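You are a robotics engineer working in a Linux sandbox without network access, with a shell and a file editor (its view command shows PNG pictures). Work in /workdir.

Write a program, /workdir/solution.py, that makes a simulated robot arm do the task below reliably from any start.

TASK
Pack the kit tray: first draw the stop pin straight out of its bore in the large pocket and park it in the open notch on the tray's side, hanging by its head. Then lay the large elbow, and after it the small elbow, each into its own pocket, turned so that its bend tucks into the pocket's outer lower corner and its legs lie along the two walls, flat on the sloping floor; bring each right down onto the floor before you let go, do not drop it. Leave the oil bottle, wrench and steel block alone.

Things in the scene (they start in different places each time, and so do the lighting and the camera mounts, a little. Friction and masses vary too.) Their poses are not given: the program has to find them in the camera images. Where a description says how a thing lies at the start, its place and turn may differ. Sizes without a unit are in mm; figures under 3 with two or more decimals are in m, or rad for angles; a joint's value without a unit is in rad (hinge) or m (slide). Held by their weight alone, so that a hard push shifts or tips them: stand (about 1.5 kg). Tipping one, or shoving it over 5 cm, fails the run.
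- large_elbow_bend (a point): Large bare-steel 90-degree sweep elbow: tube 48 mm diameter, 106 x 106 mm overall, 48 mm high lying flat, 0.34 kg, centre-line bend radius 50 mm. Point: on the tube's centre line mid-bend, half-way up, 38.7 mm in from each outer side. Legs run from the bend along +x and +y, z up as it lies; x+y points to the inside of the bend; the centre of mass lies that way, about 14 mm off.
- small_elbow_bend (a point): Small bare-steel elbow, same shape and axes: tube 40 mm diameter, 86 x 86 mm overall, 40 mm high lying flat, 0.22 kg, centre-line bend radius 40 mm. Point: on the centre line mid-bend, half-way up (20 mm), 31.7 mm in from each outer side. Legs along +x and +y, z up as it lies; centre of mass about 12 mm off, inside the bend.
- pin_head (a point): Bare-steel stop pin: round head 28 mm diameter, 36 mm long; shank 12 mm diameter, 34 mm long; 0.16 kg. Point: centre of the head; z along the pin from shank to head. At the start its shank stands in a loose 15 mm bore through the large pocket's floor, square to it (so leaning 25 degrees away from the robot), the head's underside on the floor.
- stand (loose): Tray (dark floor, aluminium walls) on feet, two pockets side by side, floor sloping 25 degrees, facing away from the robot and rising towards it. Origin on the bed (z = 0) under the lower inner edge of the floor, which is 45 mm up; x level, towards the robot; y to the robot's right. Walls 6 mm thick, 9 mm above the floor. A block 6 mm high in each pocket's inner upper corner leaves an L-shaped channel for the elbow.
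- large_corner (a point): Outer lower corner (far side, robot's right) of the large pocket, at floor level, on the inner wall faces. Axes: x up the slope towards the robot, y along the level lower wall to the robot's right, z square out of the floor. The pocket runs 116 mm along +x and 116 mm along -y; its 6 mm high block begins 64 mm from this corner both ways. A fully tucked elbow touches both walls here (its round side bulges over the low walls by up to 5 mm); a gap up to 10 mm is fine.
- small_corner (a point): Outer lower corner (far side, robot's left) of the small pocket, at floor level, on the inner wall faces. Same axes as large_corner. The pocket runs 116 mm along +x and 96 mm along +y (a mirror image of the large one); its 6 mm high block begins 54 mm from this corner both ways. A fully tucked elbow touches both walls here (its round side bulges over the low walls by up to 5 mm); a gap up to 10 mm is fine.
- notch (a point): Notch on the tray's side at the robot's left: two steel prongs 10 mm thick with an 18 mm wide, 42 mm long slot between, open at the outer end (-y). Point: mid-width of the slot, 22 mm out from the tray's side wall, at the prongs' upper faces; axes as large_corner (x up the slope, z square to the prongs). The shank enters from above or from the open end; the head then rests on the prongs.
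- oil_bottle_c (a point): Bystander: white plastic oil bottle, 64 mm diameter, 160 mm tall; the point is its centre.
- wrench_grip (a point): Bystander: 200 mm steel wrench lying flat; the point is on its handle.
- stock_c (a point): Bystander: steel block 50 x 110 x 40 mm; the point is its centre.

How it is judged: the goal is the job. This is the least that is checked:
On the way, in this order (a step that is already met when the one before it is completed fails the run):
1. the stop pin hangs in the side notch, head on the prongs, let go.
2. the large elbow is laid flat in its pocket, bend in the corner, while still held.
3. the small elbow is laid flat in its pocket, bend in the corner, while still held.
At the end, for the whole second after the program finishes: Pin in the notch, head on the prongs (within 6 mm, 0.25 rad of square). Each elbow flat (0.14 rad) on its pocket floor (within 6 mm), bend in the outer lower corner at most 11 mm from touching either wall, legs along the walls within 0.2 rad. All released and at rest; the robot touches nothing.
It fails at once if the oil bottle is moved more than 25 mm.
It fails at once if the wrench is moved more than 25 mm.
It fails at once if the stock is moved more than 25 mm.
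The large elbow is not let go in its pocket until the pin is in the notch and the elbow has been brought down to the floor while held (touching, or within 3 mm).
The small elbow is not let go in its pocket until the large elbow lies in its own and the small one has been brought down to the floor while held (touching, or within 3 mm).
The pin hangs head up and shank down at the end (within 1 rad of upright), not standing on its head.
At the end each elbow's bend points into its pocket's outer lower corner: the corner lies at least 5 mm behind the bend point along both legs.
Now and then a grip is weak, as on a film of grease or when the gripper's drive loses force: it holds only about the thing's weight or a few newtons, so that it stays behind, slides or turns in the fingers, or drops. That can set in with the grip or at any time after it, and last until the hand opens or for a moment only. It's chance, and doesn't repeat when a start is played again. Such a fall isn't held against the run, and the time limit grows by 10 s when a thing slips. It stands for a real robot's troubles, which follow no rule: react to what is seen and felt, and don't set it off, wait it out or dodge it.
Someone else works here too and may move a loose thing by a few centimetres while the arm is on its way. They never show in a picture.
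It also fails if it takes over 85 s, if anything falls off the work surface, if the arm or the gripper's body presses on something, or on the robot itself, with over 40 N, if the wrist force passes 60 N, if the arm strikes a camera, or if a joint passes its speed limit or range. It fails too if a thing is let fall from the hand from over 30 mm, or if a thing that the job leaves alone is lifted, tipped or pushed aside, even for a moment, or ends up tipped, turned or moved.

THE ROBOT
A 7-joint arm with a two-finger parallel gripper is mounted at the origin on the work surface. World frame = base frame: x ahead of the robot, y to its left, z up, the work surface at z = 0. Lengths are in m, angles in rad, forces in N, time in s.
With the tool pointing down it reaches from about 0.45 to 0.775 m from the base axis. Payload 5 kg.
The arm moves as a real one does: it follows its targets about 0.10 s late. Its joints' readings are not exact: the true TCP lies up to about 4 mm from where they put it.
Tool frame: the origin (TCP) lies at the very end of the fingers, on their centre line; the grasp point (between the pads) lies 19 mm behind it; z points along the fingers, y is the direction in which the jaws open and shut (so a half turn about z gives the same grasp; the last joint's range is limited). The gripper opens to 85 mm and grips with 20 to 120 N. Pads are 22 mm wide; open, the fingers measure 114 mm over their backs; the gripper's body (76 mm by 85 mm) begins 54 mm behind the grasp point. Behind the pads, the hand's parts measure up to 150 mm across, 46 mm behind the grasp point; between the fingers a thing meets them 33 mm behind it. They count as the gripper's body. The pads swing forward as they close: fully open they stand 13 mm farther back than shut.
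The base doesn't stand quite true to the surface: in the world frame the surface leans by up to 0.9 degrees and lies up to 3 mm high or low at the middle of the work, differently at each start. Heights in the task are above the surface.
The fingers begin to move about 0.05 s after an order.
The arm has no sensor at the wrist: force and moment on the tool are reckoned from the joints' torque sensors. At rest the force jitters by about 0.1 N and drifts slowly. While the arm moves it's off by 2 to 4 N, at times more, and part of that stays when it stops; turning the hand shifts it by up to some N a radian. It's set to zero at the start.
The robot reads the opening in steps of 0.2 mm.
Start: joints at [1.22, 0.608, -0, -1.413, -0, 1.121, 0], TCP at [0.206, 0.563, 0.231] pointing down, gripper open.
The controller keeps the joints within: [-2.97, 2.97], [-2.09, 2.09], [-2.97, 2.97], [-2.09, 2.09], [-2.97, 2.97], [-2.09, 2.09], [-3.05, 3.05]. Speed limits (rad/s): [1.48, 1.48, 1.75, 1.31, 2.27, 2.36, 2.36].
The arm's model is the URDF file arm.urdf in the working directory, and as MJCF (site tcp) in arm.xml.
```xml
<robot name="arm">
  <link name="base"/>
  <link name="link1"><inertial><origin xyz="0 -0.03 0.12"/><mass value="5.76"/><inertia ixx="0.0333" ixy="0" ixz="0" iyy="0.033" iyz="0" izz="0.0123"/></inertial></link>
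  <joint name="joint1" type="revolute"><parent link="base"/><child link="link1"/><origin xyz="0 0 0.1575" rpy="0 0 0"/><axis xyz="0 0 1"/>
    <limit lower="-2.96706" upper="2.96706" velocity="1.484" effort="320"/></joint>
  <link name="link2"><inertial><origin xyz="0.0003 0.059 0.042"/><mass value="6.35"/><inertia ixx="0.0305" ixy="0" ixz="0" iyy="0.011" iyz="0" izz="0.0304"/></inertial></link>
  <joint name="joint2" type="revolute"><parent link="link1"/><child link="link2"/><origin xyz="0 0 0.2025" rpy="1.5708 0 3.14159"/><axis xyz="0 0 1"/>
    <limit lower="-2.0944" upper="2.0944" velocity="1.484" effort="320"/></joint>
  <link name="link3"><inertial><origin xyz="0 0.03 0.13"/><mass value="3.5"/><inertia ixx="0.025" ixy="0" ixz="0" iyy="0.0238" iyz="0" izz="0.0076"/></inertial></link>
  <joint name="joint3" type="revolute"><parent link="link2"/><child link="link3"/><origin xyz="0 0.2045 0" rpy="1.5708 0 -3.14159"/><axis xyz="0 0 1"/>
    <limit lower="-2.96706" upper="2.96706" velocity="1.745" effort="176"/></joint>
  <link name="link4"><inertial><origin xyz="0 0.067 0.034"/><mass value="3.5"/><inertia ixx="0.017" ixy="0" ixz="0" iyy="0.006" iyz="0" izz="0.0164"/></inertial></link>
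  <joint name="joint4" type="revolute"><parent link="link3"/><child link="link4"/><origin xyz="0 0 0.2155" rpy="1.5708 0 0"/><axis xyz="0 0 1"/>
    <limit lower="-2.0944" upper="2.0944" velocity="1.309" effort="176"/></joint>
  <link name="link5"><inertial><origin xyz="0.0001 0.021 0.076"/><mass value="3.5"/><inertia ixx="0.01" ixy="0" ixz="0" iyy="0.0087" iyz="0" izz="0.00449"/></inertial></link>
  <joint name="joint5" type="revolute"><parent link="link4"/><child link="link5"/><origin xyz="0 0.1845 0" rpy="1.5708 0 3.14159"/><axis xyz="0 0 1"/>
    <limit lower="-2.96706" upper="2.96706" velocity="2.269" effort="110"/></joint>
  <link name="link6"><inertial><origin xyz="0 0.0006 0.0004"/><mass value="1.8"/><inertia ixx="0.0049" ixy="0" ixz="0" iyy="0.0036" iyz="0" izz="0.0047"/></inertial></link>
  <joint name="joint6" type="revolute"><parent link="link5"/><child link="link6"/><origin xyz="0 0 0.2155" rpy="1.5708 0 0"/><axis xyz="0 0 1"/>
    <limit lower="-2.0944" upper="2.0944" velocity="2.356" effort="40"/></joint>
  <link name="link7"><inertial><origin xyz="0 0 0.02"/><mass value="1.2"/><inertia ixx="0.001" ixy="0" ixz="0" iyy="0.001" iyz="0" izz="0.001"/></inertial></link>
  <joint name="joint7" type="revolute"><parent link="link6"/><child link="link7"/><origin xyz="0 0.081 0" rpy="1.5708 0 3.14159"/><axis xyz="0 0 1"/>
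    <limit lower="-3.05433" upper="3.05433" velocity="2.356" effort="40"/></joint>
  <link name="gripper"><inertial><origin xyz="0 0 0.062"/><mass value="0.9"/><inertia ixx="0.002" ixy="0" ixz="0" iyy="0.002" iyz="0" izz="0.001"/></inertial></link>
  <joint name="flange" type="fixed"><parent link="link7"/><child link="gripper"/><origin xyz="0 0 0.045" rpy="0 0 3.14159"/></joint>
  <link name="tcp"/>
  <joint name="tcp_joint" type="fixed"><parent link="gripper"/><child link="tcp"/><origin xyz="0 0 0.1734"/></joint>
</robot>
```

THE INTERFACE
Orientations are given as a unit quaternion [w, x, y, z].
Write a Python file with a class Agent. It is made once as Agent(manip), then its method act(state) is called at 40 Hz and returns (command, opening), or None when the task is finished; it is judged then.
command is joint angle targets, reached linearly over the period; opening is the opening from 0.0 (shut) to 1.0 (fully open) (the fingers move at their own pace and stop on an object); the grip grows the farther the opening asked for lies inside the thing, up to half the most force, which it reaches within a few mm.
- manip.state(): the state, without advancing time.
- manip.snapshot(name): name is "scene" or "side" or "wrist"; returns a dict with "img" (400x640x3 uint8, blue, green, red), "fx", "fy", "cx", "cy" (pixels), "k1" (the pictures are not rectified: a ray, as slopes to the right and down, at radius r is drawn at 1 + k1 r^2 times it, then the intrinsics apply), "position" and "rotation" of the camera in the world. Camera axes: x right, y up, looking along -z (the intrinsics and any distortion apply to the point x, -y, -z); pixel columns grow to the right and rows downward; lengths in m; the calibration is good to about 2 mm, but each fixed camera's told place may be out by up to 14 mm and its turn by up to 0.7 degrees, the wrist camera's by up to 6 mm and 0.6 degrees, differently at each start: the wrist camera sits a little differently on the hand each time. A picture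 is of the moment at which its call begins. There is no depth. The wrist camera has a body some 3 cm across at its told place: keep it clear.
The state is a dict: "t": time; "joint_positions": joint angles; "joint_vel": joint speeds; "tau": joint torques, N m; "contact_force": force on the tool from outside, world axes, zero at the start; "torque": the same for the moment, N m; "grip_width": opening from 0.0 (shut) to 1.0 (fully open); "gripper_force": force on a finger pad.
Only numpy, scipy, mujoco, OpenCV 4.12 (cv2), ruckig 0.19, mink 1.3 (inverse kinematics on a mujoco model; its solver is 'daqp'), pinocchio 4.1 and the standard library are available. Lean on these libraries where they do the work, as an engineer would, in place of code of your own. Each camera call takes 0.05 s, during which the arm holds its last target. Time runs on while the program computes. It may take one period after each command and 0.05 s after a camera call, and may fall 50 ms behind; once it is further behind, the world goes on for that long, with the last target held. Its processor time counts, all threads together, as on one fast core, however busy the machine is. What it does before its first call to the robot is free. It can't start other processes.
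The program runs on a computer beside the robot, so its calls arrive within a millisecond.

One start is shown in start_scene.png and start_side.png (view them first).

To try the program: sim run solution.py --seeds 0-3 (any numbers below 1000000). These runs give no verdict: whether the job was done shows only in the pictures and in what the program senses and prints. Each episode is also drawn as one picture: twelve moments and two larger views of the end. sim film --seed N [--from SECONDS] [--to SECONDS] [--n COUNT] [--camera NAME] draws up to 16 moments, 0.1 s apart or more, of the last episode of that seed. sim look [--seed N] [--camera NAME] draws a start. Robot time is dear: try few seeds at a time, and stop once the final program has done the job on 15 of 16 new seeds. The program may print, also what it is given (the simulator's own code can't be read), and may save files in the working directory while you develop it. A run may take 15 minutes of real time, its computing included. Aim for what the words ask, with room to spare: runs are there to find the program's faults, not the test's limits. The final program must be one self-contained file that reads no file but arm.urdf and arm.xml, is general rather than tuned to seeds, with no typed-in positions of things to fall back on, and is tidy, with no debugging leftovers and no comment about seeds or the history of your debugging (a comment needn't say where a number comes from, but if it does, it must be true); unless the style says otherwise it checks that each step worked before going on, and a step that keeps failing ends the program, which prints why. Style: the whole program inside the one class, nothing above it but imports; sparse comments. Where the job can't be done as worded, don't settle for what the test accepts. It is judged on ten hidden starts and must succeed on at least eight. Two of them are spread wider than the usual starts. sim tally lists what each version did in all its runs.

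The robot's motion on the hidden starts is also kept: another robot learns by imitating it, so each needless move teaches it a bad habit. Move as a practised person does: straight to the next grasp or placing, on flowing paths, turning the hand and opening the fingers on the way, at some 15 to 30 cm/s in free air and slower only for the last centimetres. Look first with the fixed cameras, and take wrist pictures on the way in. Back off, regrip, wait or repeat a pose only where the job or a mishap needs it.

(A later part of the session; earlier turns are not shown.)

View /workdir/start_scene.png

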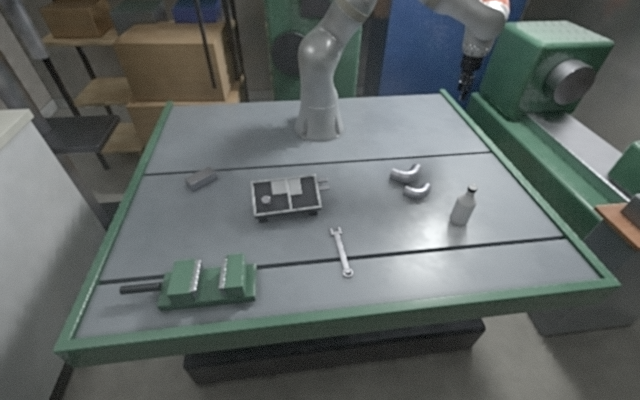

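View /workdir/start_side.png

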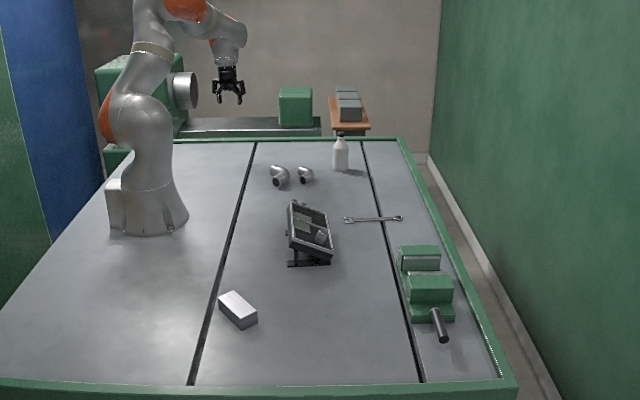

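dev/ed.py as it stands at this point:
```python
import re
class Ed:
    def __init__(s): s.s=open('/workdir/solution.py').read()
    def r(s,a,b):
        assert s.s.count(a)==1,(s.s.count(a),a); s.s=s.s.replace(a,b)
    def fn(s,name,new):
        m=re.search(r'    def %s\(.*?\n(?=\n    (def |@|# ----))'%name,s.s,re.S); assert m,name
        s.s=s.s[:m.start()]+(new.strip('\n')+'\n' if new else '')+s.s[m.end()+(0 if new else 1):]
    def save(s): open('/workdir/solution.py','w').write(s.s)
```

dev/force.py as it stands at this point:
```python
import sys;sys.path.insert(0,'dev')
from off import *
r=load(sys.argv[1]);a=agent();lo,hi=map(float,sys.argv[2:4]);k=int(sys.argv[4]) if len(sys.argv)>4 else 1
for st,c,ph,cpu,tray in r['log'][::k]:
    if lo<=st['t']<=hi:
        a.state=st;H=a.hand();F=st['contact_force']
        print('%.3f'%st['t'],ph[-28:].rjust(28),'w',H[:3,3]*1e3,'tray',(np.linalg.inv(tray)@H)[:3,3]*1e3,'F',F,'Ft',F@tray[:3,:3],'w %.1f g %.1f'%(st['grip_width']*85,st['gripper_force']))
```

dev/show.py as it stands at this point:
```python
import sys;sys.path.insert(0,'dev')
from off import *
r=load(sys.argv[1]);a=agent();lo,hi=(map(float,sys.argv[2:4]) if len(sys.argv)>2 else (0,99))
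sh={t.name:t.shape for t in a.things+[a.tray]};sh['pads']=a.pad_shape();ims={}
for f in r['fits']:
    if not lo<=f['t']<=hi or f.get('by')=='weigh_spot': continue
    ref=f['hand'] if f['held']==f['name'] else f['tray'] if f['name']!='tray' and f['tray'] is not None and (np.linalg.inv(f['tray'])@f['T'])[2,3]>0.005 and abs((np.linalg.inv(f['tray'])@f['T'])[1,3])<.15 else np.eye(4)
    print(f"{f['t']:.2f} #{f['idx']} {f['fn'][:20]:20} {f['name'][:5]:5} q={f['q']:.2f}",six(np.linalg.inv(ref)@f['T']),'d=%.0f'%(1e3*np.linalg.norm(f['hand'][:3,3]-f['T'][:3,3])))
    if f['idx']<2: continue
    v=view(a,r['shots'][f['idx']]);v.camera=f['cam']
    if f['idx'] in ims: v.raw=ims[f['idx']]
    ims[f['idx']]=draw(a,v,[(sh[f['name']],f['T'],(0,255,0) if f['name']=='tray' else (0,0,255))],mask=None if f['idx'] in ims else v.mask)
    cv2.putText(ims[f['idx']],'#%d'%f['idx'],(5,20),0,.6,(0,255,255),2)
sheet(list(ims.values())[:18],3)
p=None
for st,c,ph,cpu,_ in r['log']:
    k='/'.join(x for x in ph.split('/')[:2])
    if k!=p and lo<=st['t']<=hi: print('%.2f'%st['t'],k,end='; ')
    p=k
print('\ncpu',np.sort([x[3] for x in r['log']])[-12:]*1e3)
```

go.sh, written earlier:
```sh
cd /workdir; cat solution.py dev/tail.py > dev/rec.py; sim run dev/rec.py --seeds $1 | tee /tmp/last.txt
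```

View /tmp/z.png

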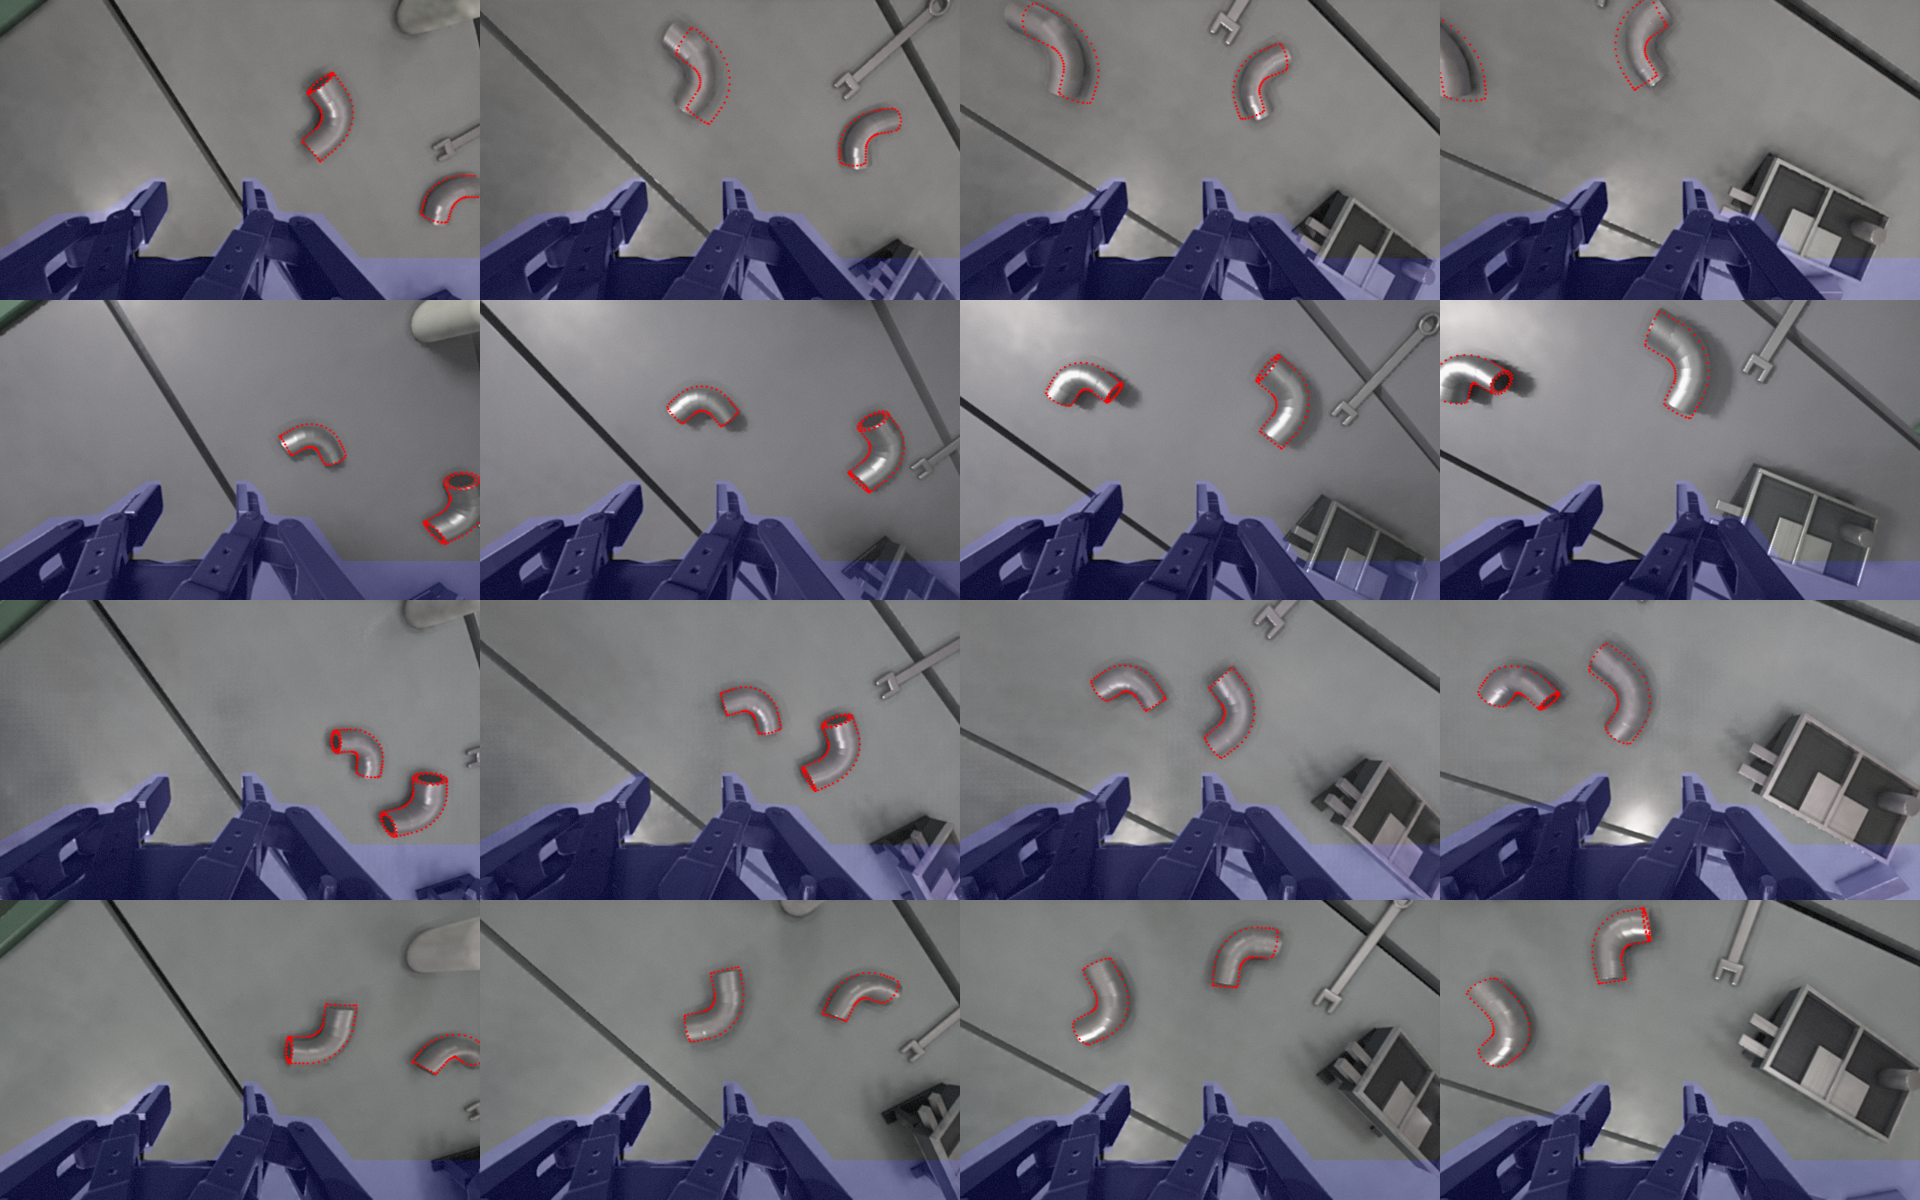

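```bash
cd /workdir; cat > /tmp/e.py <<'E'
import sys;sys.path.insert(0,'dev')
from ed import Ed
e=Ed()
e.r('''        self.mask_tray(scene, self.first_tray)
''','''        for view in [scene] + views:
            self.mask_tray(view)
''')
e.r("        self.first_tray = self.tray.pose\n","")
e.fn('mask_tray','''
    def mask_tray(self, view):
        corners = np.array(list(itertools.product((-0.01, 0.125), (-0.125, 0.12), (-0.04, 0.015))))
        pixels = self.project(view, self.carry(self.tray.pose, corners))
        cv2.fillConvexPoly(view.mask, cv2.convexHull(pixels.astype(np.int32)), 0)
''')
e.save()
E
python /tmp/e.py; rm data/r_*; bash dev/go.sh 1-8
```

```text
seed 1: ran (25.77 s)
  peaks (forces smoothed over 0.04 s; joint_speed as a share of its limit): {'wrist_N': 13.69, 'joint_speed': 0.8}
  printed:
    The tray is packed.
    key 13647507
seed 2: ran (62.7 s, 0.23 s of it while the program computed)
  peaks (forces smoothed over 0.04 s; joint_speed as a share of its limit): {'wrist_N': 18.74, 'joint_speed': 0.8}; upsets: ['large_elbow was moved 19 mm at 9.8 s']
  printed:
    19.4 s, large elbow: it did not come down in its place.
    24.0 s, large elbow: it did not come down in its place.
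    28.6 s, large elbow: it did not come down in its place.
    34.8 s, small elbow: it slipped out of the fingers.
    44.6 s, small elbow: the fingers closed to 0 mm.
    51.2 s, small elbow: the fingers closed to 0 mm.
    The tray is packed.
    key 13628291
seed 3: ran (29.52 s)
  peaks (forces smoothed over 0.04 s; joint_speed as a share of its limit): {'wrist_N': 15.04, 'joint_speed': 0.73}; upsets: ['large_elbow was moved 25 mm at 1.5 s']
  printed:
    22.8 s, small elbow: it did not come down in its place.
    25.1 s, small elbow: it did not come down in its place.
    The tray is packed.
    key 13541840
seed 4: ran (24.92 s)
  peaks (forces smoothed over 0.04 s; joint_speed as a share of its limit): {'wrist_N': 14.89, 'joint_speed': 0.8}
  printed:
    The tray is packed.
    key 13711524
seed 5: ran (24.8 s)
  peaks (forces smoothed over 0.04 s; joint_speed as a share of its limit): {'wrist_N': 17.68, 'joint_speed': 0.55}
  printed:
    The tray is packed.
    key 13587115
seed 6: ran (26.4 s)
  peaks (forces smoothed over 0.04 s; joint_speed as a share of its limit): {'wrist_N': 14.05, 'joint_speed': 0.63}
  printed:
    The tray is packed.
    key 13610574
seed 7: ran (31.42 s)
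  peaks (forces smoothed over 0.04 s; joint_speed as a share of its limit): {'wrist_N': 13.62, 'joint_speed': 0.8}
  printed:
    23.7 s, small elbow: it did not come down in its place.
    25.8 s, small elbow: it did not come down in its place.
    28.0 s, small elbow: it did not come down in its place.
    30.1 s, small elbow: it did not come down in its place.
    Stopped: the small elbow went wrong 4 times.
    key 13346041
seed 8: ran (23.25 s)
  peaks (forces smoothed over 0.04 s; joint_speed as a share of its limit): {'wrist_N': 22.79, 'joint_speed': 0.64}; upsets: ['large_elbow was moved 16 mm at 9.1 s']
  printed:
    The tray is packed.
    key 13905246
seed 1 drawn, picture: /workdir/pics/film_44_1.png
seed 2 drawn, picture: /workdir/pics/film_44_2.png
seed 3 drawn, picture: /workdir/pics/film_44_3.png
seed 4 drawn, picture: /workdir/pics/film_44_4.png
seed 5 drawn, picture: /workdir/pics/film_44_5.png
seed 6 drawn, picture: /workdir/pics/film_44_6.png
seed 7 drawn, picture: /workdir/pics/film_44_7.png
seed 8 drawn, picture: /workdir/pics/film_44_8.png
8 run
```

```bash
cd /workdir; python dev/force.py 13346041 22.4 23.8 2; python dev/show.py 13346041 16 26.5; cp /tmp/z.png /tmp/z2.png;  python dev/force.py 13628291 18.2 19.5 3; python dev/show.py 13628291 8 34
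```

View /tmp/z2.png

View /tmp/z.png

```text
22.400 ay/best_fit/best_fit/breathe w [594.7 -42.1 159.7] tray [ 114.5 -190.2   73.9] F [ 0.9 -7.4 -4. ] Ft [-3.3  7.2 -2.8] w 40.0 g 60.0
22.450 ce/home_in/until_within/tick w [598.3 -52.  156.4] tray [ 106.7 -180.4   74. ] F [-3.7 -0.2 -1.6] Ft [ 2.6  0.6 -3. ] w 40.0 g 60.1
22.500 ce/home_in/until_within/tick w [603.3 -63.6 152.4] tray [  99.2 -169.4   73.3] F [-2.2 -1.8 -0.9] Ft [ 1.4  2.1 -1.6] w 40.0 g 60.1
22.550 ce/home_in/until_within/tick w [608.7 -75.4 148.1] tray [  91.2 -158.4   72.2] F [-1.2 -2.3 -1.3] Ft [ 0.3  2.4 -1.6] w 40.0 g 60.1
22.600 ce/home_in/until_within/tick w [613.4 -86.7 143.5] tray [  83.7 -147.8   70.7] F [-1.4 -3.6 -1.9] Ft [ 0.1  3.7 -2.1] w 40.0 g 60.1
22.650 ce/home_in/until_within/tick w [617.8 -97.7 138.7] tray [  76.5 -137.4   68.9] F [-1.5 -1.3 -1.4] Ft [ 0.6  1.5 -1.8] w 40.0 g 60.1
22.700 ce/home_in/until_within/tick w [ 622.2 -108.7  133.7] tray [  69.2 -127.1   66.8] F [-1.2 -2.2 -1.8] Ft [ 0.1  2.4 -2. ] w 40.0 g 60.1
22.750 nd/best_fit/best_fit/breathe w [ 626.6 -119.7  128.3] tray [  61.7 -116.7   64.5] F [-2.2 -2.5 -1.6] Ft [ 1.   2.7 -2.2] w 40.0 g 60.1
22.850             place/lower/tick w [ 633.1 -139.2  117.6] tray [ 50.  -97.5  57.4] F [-1.7 -1.3 -2.2] Ft [ 0.5  1.6 -2.6] w 40.0 g 60.1
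22.900             place/lower/tick w [ 635.8 -146.4  113.8] tray [ 45.1 -90.7  55.5] F [-3.6 -3.5 -0.8] Ft [ 2.5  3.9 -2. ] w 40.0 g 60.1
22.950             place/lower/tick w [ 638.9 -152.6  110.4] tray [ 40.2 -85.   54.2] F [-1.3 -5.2 -2.3] Ft [-0.4  5.4 -2.3] w 40.0 g 60.1
23.000             place/lower/tick w [ 641.2 -156.7  107.6] tray [ 36.5 -81.2  52.8] F [-0.7 -4.4 -1.7] Ft [-0.6  4.4 -1.6] w 40.0 g 60.1
23.050             place/lower/tick w [ 642.2 -158.8  105.2] tray [ 34.3 -79.3  51.2] F [-1.1 -3.9 -0.9] Ft [ 0.2  4.1 -1. ] w 40.0 g 60.1
23.100             place/lower/tick w [ 642.  -159.5  102.2] tray [ 33.1 -78.5  48.5] F [-0.6 -3.8  0.3] Ft [0.2 3.9 0.2] w 40.0 g 60.1
23.150             place/lower/tick w [ 640.7 -159.5   98.5] tray [ 32.7 -78.2  44.5] F [-0.3 -2.6 -0.4] Ft [-0.2  2.6 -0.3] w 40.0 g 60.1
23.200             place/lower/tick w [ 638.8 -159.4   94.1] tray [ 32.5 -78.1  39.8] F [-0.4 -3.3 -1. ] Ft [-0.4  3.4 -0.8] w 40.0 g 60.1
23.250             place/lower/tick w [ 636.7 -159.1   89.4] tray [ 32.5 -78.1  34.5] F [-0.6 -3.7 -1. ] Ft [-0.3  3.7 -1. ] w 40.0 g 60.1
23.300             place/lower/tick w [ 634.4 -158.8   84.5] tray [ 32.5 -78.1  29.2] F [-1.1 -4.2 -2.1] Ft [-0.4  4.3 -2.1] w 40.0 g 60.1
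23.350             place/lower/tick w [ 632.2 -158.5   79.8] tray [ 32.5 -78.1  24. ] F [-1.3 -3.8 -2.4] Ft [-0.3  4.  -2.5] w 40.0 g 60.1
23.400             place/lower/tick w [ 630.3 -158.2   75.8] tray [ 32.6 -78.1  19.5] F [-2.6 -2.8 -3.2] Ft [ 0.7  3.1 -3.8] w 40.0 g 60.1
23.450             place/lower/tick w [ 628.9 -158.    72.9] tray [ 32.6 -78.1  16.3] F [-2.9 -2.9 -3. ] Ft [ 1.   3.3 -3.7] w 40.0 g 60.1
23.500             place/lower/tick w [ 628.1 -157.9   71. ] tray [ 32.6 -78.1  14.2] F [-2.3 -3.7 -2.9] Ft [ 0.4  4.  -3.4] w 40.0 g 60.1
23.550            place/glance/tick w [ 627.7 -157.8   70.1] tray [ 32.5 -78.1  13.2] F [ 0.2 -4.3  0.6] Ft [-0.4  4.3  0.8] w 40.0 g 60.7
23.650 ay/best_fit/best_fit/breathe w [ 627.6 -157.8   69.9] tray [ 32.5 -78.1  13. ] F [-0.4 -3.7  1.3] Ft [0.5 3.7 1.3] w 40.0 g 60.5
23.700                     back_off w [ 627.7 -157.8   70. ] tray [ 33.  -78.   12.8] F [-0.5 -3.5  0.5] Ft [0.3 3.5 0.5] w 40.0 g 60.4
23.750                     back_off w [ 627.7 -157.8   70.1] tray [ 33.  -78.   12.8] F [-0.4 -3.5  0.2] Ft [0.1 3.5 0.2] w 40.0 g 60.4
23.800                     back_off w [ 627.8 -157.8   70.3] tray [ 33. -78.  13.] F [-0.8 -3.3 -1.6] Ft [-0.3  3.4 -1.6] w 40.0 g 60.3
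18.18 #18 best 25 0 25 0 22    small q=0.25 [409.8 425.8  19.7   0.    0.  150.8] d=179
18.68 #19 best 26 34 29 21 23  small q=0.34 [403.8 422.8  21.4  -0.   -0.1 153.4] d=71
18.73 #20 best 32 32 21 21 14  small q=0.32 [404.  422.2  21.8  -0.   -0.2 153.3] d=51
19.98 #21 sight_in_hand        small q=0.25 [   0.1   -1.5  -11.9  179.8    0.2 -179.4] d=12
19.98 #21 best 33 32 18 32 19  small q=0.33 [  -0.1   -1.8  -12.6  179.6    1.7 -179.1] d=13
22.32 #22 sight_in_hand        small q=0.36 [   1.1   -1.2  -11.5  179.4    1.9 -179.3] d=12
22.32 #22 best 42 39 44 41 30  small q=0.42 [   0.8   -1.3  -10.8  178.8    3.  -179.4] d=11
22.40 #22 best 75 74 74        tray  q=0.75 [ 640.1 -238.6   43.1   -0.3  -25.1  172.8] d=252
22.75 #23 sight_in_hand        small q=0.44 [   1.6   -1.   -11.5  179.2    2.1 -179.3] d=12
22.75 #23 best 49 48 48 39 29  small q=0.49 [   1.    -1.   -11.6  178.6    3.4 -179.9] d=12
22.82 #23 best 68 68 68        tray  q=0.68 [ 641.4 -238.2   43.8   -0.4  -25.1  172.8] d=146
23.57 #24 sight_in_hand        small q=0.47 [   1.9   -1.1  -11.9  179.1    2.3 -179.2] d=12
23.57 #24 best 49 45 50 42 33  small q=0.49 [   1.7   -1.1  -12.   178.8    2.7 -179.5] d=12
23.65 #24 best 71 71 71        tray  q=0.71 [ 641.9 -238.1   43.9   -0.5  -25.2  172.8] d=86
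24.55 #25 sight_in_hand        small q=0.47 [   1.6   -1.   -11.7  179.1    2.3 -179.2] d=12
24.55 #25 best 48 47 39 37 29  small q=0.48 [   1.4   -1.1  -11.5  178.9    2.7 -179.2] d=12
24.62 #25 best 68 68 68        tray  q=0.68 [ 641.8 -237.7   44.2   -0.6  -25.3  172.8] d=122
24.85 #26 sight_in_hand        small q=0.45 [   1.5   -1.1  -11.7  179.1    2.4 -179.3] d=12
24.85 #26 best 46 46 27 35 44  small q=0.46 [   1.3   -1.   -11.8  178.8    2.7 -179.6] d=12
24.93 #26 best 68 68 69        tray  q=0.68 [ 641.7 -237.8   44.1   -0.6  -25.4  172.8] d=125
25.73 #27 sight_in_hand        small q=0.44 [   1.7   -1.1  -11.9  179.     2.5 -179.3] d=12
25.73 #27 best 48 48 44 39 33  small q=0.48 [   1.5   -1.1  -11.9  178.7    2.9 -179.4] d=12
25.80 #27 best 73 73 73        tray  q=0.73 [ 641.9 -238.    43.6   -0.7  -25.4  172.9] d=86
18.80 pick/until_within; 19.43 pick/grasp; 19.68 pick/lift; 20.05 place/travel; 20.07 place/home_in; 22.85 place/lower; 23.55 place/glance; 23.57 place/look; 23.68 back_off; 24.52 place/home_in; 24.95 place/lower; 25.70 place/glance; 25.73 place/look; 25.82 back_off; 
cpu [37.  37.4 37.8 37.9 38.2 39.2 40.2 42.6 43.  43.9 52.3 53.9]
18.225             place/lower/tick w [ 629.8 -236.8   79.3] tray [30.9 66.2 26.2] F [ 0.6 -1.  -1.3] Ft [-1.3  0.8 -0.9] w 47.9 g 61.1
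18.300             place/lower/tick w [ 629.6 -236.7   78.8] tray [30.9 66.2 25.6] F [ 0.5 -0.6 -1.4] Ft [-1.1  0.5 -1. ] w 47.9 g 61.1
18.375             place/lower/tick w [ 629.3 -236.7   78.2] tray [30.9 66.2 25. ] F [ 0.3 -0.2 -1.2] Ft [-0.8  0.1 -1. ] w 47.9 g 61.1
18.450             place/lower/tick w [ 629.1 -236.6   77.7] tray [30.9 66.2 24.4] F [-0.  -0.7 -1.2] Ft [-0.6  0.7 -1. ] w 47.9 g 61.1
18.525             place/lower/tick w [ 628.8 -236.6   77.1] tray [30.9 66.2 23.8] F [ 0.1 -0.6 -1.8] Ft [-0.9  0.6 -1.5] w 47.9 g 61.1
18.600             place/lower/tick w [ 628.6 -236.5   76.6] tray [30.9 66.2 23.2] F [-0.  -0.4 -2. ] Ft [-0.9  0.4 -1.8] w 47.9 g 61.1
18.675             place/lower/tick w [ 628.3 -236.5   76.1] tray [30.9 66.2 22.6] F [ 0.4 -1.3 -1.8] Ft [-1.3  1.2 -1.3] w 47.9 g 61.1
18.750             place/lower/tick w [ 628.1 -236.5   75.5] tray [30.9 66.2 22. ] F [ 0.  -0.8 -2.1] Ft [-1.1  0.7 -1.9] w 47.9 g 61.1
18.825             place/lower/tick w [ 627.8 -236.4   75. ] tray [30.9 66.2 21.4] F [ 0.2 -0.5 -1.9] Ft [-1.1  0.5 -1.6] w 47.9 g 61.1
18.900             place/lower/tick w [ 627.6 -236.4   74.4] tray [30.9 66.2 20.8] F [ 0.2 -0.2 -2. ] Ft [-1.   0.1 -1.8] w 47.9 g 61.1
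18.975             place/lower/tick w [ 627.3 -236.3   73.9] tray [30.9 66.2 20.2] F [ 0.   0.1 -2. ] Ft [-0.8 -0.1 -1.8] w 47.9 g 61.1
19.050             place/lower/tick w [ 627.1 -236.3   73.3] tray [30.9 66.2 19.6] F [-0.2 -0.5 -2.3] Ft [-0.9  0.5 -2.1] w 47.9 g 61.1
19.125             place/lower/tick w [ 626.9 -236.2   72.8] tray [30.9 66.2 19. ] F [-0.4 -0.4 -2.4] Ft [-0.7  0.4 -2.3] w 47.9 g 61.1
19.200             place/lower/tick w [ 626.6 -236.2   72.2] tray [30.9 66.2 18.4] F [-0.2 -0.1 -2.6] Ft [-0.9  0.1 -2.4] w 47.9 g 61.1
19.275             place/lower/tick w [ 626.4 -236.1   71.7] tray [30.9 66.2 17.8] F [-0.1 -0.3 -2.3] Ft [-0.9  0.3 -2.1] w 47.9 g 61.0
19.400 ay/best_fit/best_fit/breathe w [ 626.1 -236.1   71.2] tray [30.9 66.2 17.2] F [ 0.3 -0.5 -1.7] Ft [-1.   0.5 -1.4] w 47.9 g 60.9
19.475                     back_off w [ 626.1 -236.    71.2] tray [30.4 66.4 17.3] F [ 0.3 -0.4 -1.8] Ft [-1.1  0.3 -1.4] w 47.9 g 60.9
8.43 #11 best 80 80 80        tray  q=0.80 [ 656.5 -174.8   44.7   -0.1  -24.9  168.7] d=162
8.50 #11 best 44 43           pin   q=0.44 [  83.  -137.6   17.2   -0.    -0.     0. ] d=2
9.78 #12 best 41 41 41 25 24  large q=0.41 [467.1 335.6  21.2  -0.    0.1  11.9] d=186
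10.30 #13 best 14 21 19 19 19  large q=0.21 [482.7 328.9  21.1  -0.    0.   -1.3] d=73
10.40 #14 best 13 18 20 20 17  large q=0.20 [480.2 326.2  20.2  -0.    0.   12.7] d=61
10.50 #15 best 13 25 21 19 16  large q=0.25 [480.4 325.2  20.   -0.    0.   12.6] d=57
10.85 #16 best 24 21 25 22 18  large q=0.24 [480.6 324.6  20.2  -0.    0.   12.9] d=53
12.18 #17 sight_in_hand        large q=0.11 [  0.5   1.1 -14.4 180.   -8.7  -0.1] d=14
12.25 #17 best 11 20 23 22 27  large q=0.27 [  8.4   0.8  -0.2 179.9   8.7   0.9] d=8
14.45 #18 sight_in_hand        large q=0.16 [  8.    0.6  -1.3 180.    8.8   0.6] d=8
14.53 #18 best 21 22 32 20 19  large q=0.32 [   1.8    0.7   -6.5 -179.4   26.1    1.8] d=7
14.53 #18 best 85 85 85        tray  q=0.85 [ 658.  -177.4   43.4   -0.2  -24.9  168.8] d=175
15.10 #19 sight_in_hand        large q=0.20 [   2.1    0.7   -6.5 -179.3   25.9    2. ] d=7
15.18 #19 best 21 33 28 29 27  large q=0.33 [  -8.1    0.8    6.1 -179.3    5.5    1.6] d=10
15.18 #19 best 73 73 73        tray  q=0.73 [ 659.  -176.1   42.5   -0.1  -24.8  168.8] d=115
15.93 #20 sight_in_hand        large q=0.31 [  -7.9    1.1    6.1 -179.3    5.3    1.9] d=10
15.93 #20 best 30 31 32 26 31  large q=0.30 [  -8.2    0.9    5.8 -179.6    4.3    2. ] d=10
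16.00 #20 best 76 76 76        tray  q=0.76 [ 659.4 -175.2   42.5    0.1  -24.8  168.8] d=105
19.32 #21 sight_in_hand        large q=0.32 [  -7.9    1.3    5.8 -179.3    5.3    2. ] d=10
19.32 #21 best 31 31 28 33 28  large q=0.31 [  -8.     1.3    5.6 -179.2    4.9    2.2] d=10
19.40 #21 best 71 71 47        tray  q=0.71 [ 658.8 -174.9   42.6    0.1  -24.9  168.8] d=75
20.30 #22 sight_in_hand        large q=0.33 [  -7.8    1.3    5.7 -179.3    5.2    2. ] d=10
20.30 #22 best 33 27 33 25 29  large q=0.33 [  -7.8    1.4    5.3 -179.4    5.1    2. ] d=10
20.38 #22 best 77 77 77        tray  q=0.77 [ 659.1 -175.3   42.3    0.3  -24.9  168.8] d=116
20.43 #23 sight_in_hand        large q=0.35 [  -7.8    1.4    5.5 -179.3    5.2    2. ] d=10
20.43 #23 best 35 35 31 24 27  large q=0.35 [  -7.8    1.5    5.3 -179.6    5.2    2. ] d=10
20.50 #23 best 77 77 77        tray  q=0.77 [ 659.1 -175.2   42.4    0.3  -25.   168.8] d=117
23.93 #24 sight_in_hand        large q=0.32 [  -7.8    1.4    5.5 -179.3    5.2    2. ] d=10
23.93 #24 best 32 31 28 29 35  large q=0.32 [  -7.8    1.5    5.1 -179.4    5.3    2.1] d=9
24.00 #24 best 71 71 34        tray  q=0.71 [ 658.7 -174.8   42.4    0.3  -25.   168.8] d=75
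24.90 #25 sight_in_hand        large q=0.29 [  -7.9    1.4    5.4 -179.3    5.2    2.1] d=10
24.90 #25 best 29 25 30 30 27  large q=0.29 [  -7.9    1.4    5.2 -179.5    5.2    2.2] d=10
24.98 #25 best 77 77 77        tray  q=0.77 [ 659.  -175.2   42.3    0.3  -25.   168.8] d=116
25.02 #26 sight_in_hand        large q=0.31 [  -7.8    1.4    5.4 -179.3    5.2    2.1] d=10
25.02 #26 best 32 33 25 27 26  large q=0.32 [  -7.8    1.4    5.3 -179.5    5.2    2. ] d=10
25.10 #26 best 77 77 77        tray  q=0.77 [ 659.1 -175.2   42.3    0.4  -25.1  168.8] d=117
28.52 #27 sight_in_hand        large q=0.32 [  -7.8    1.5    5.3 -179.4    5.2    2. ] d=10
28.60 #27 best 34 34 33 40 26  large q=0.40 [   4.6    1.5   -0.5 -177.9   17.7    3.3] d=5
28.60 #27 best 68 68 55        tray  q=0.68 [ 658.7 -174.7   42.3    0.4  -25.1  168.9] d=75
29.50 #28 sight_in_hand        large q=0.34 [   4.3    1.3   -0.  -177.9   17.7    3. ] d=5
29.50 #28 best 35 28 26 29 23  large q=0.35 [   4.4    1.2    0.4 -177.5   17.8    2.8] d=5
29.60 #28 best 77 77 77        tray  q=0.77 [ 659.  -175.1   42.3    0.4  -25.1  168.8] d=116
29.93 #29 sight_in_hand        large q=0.31 [   4.5    1.2   -0.  -177.8   17.7    2.8] d=5
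30.00 #29 best 32 29 28 27 36  large q=0.36 [  -8.2    1.    -0.2 -179.3   -0.9    2.7] d=8
30.00 #29 best 79 79 79        tray  q=0.79 [ 658.5 -175.6   41.9    0.4  -25.1  168.8] d=125
31.50 #30 best 63 63 62        tray  q=0.63 [ 658.6 -174.9   42.8    0.4  -25.1  169. ] d=97
31.60 #30 best 23 40 27 30 35  large q=0.40 [  31.3   70.6   27.1   -1.3   -0.8 -134.7] d=24
33.08 #31 best 14 36 22 39 19  small q=0.39 [656.6 205.1  19.4   0.   -0.2 156.1] d=196
33.42 #32 best 37 21 25 23 14  small q=0.37 [654.7 205.9  20.1   0.   -0.2 156.9] d=83
8.03 place/let_go; 8.18 place/until_within; 8.40 place/glance; 8.43 place/sight; 8.53 pick/travel; 8.55 pick/home_in; 10.93 pick/until_within; 11.62 pick/grasp; 11.88 pick/lift; 12.35 place/home_in; 16.02 place/lower; 19.30 place/glance; 19.32 place/look; 19.43 back_off; 20.27 place/home_in; 20.62 place/lower; 23.90 place/glance; 23.93 place/look; 24.02 back_off; 24.88 place/home_in; 25.23 place/lower; 28.50 place/glance; 28.52 place/look; 28.62 back_off; 29.48 place/home_in; 30.02 place/lower; 31.00 place/let_go; 31.15 place/until_within; 31.48 place/glance; 31.50 place/sight; 31.60 pick/choose_grip; 31.62 pick/home_in; 33.50 pick/until_within; 
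cpu [42.4 44.7 48.7 51.9 54.9 59.3 59.7 61.7 61.8 63.4 71.7 95.3]
```

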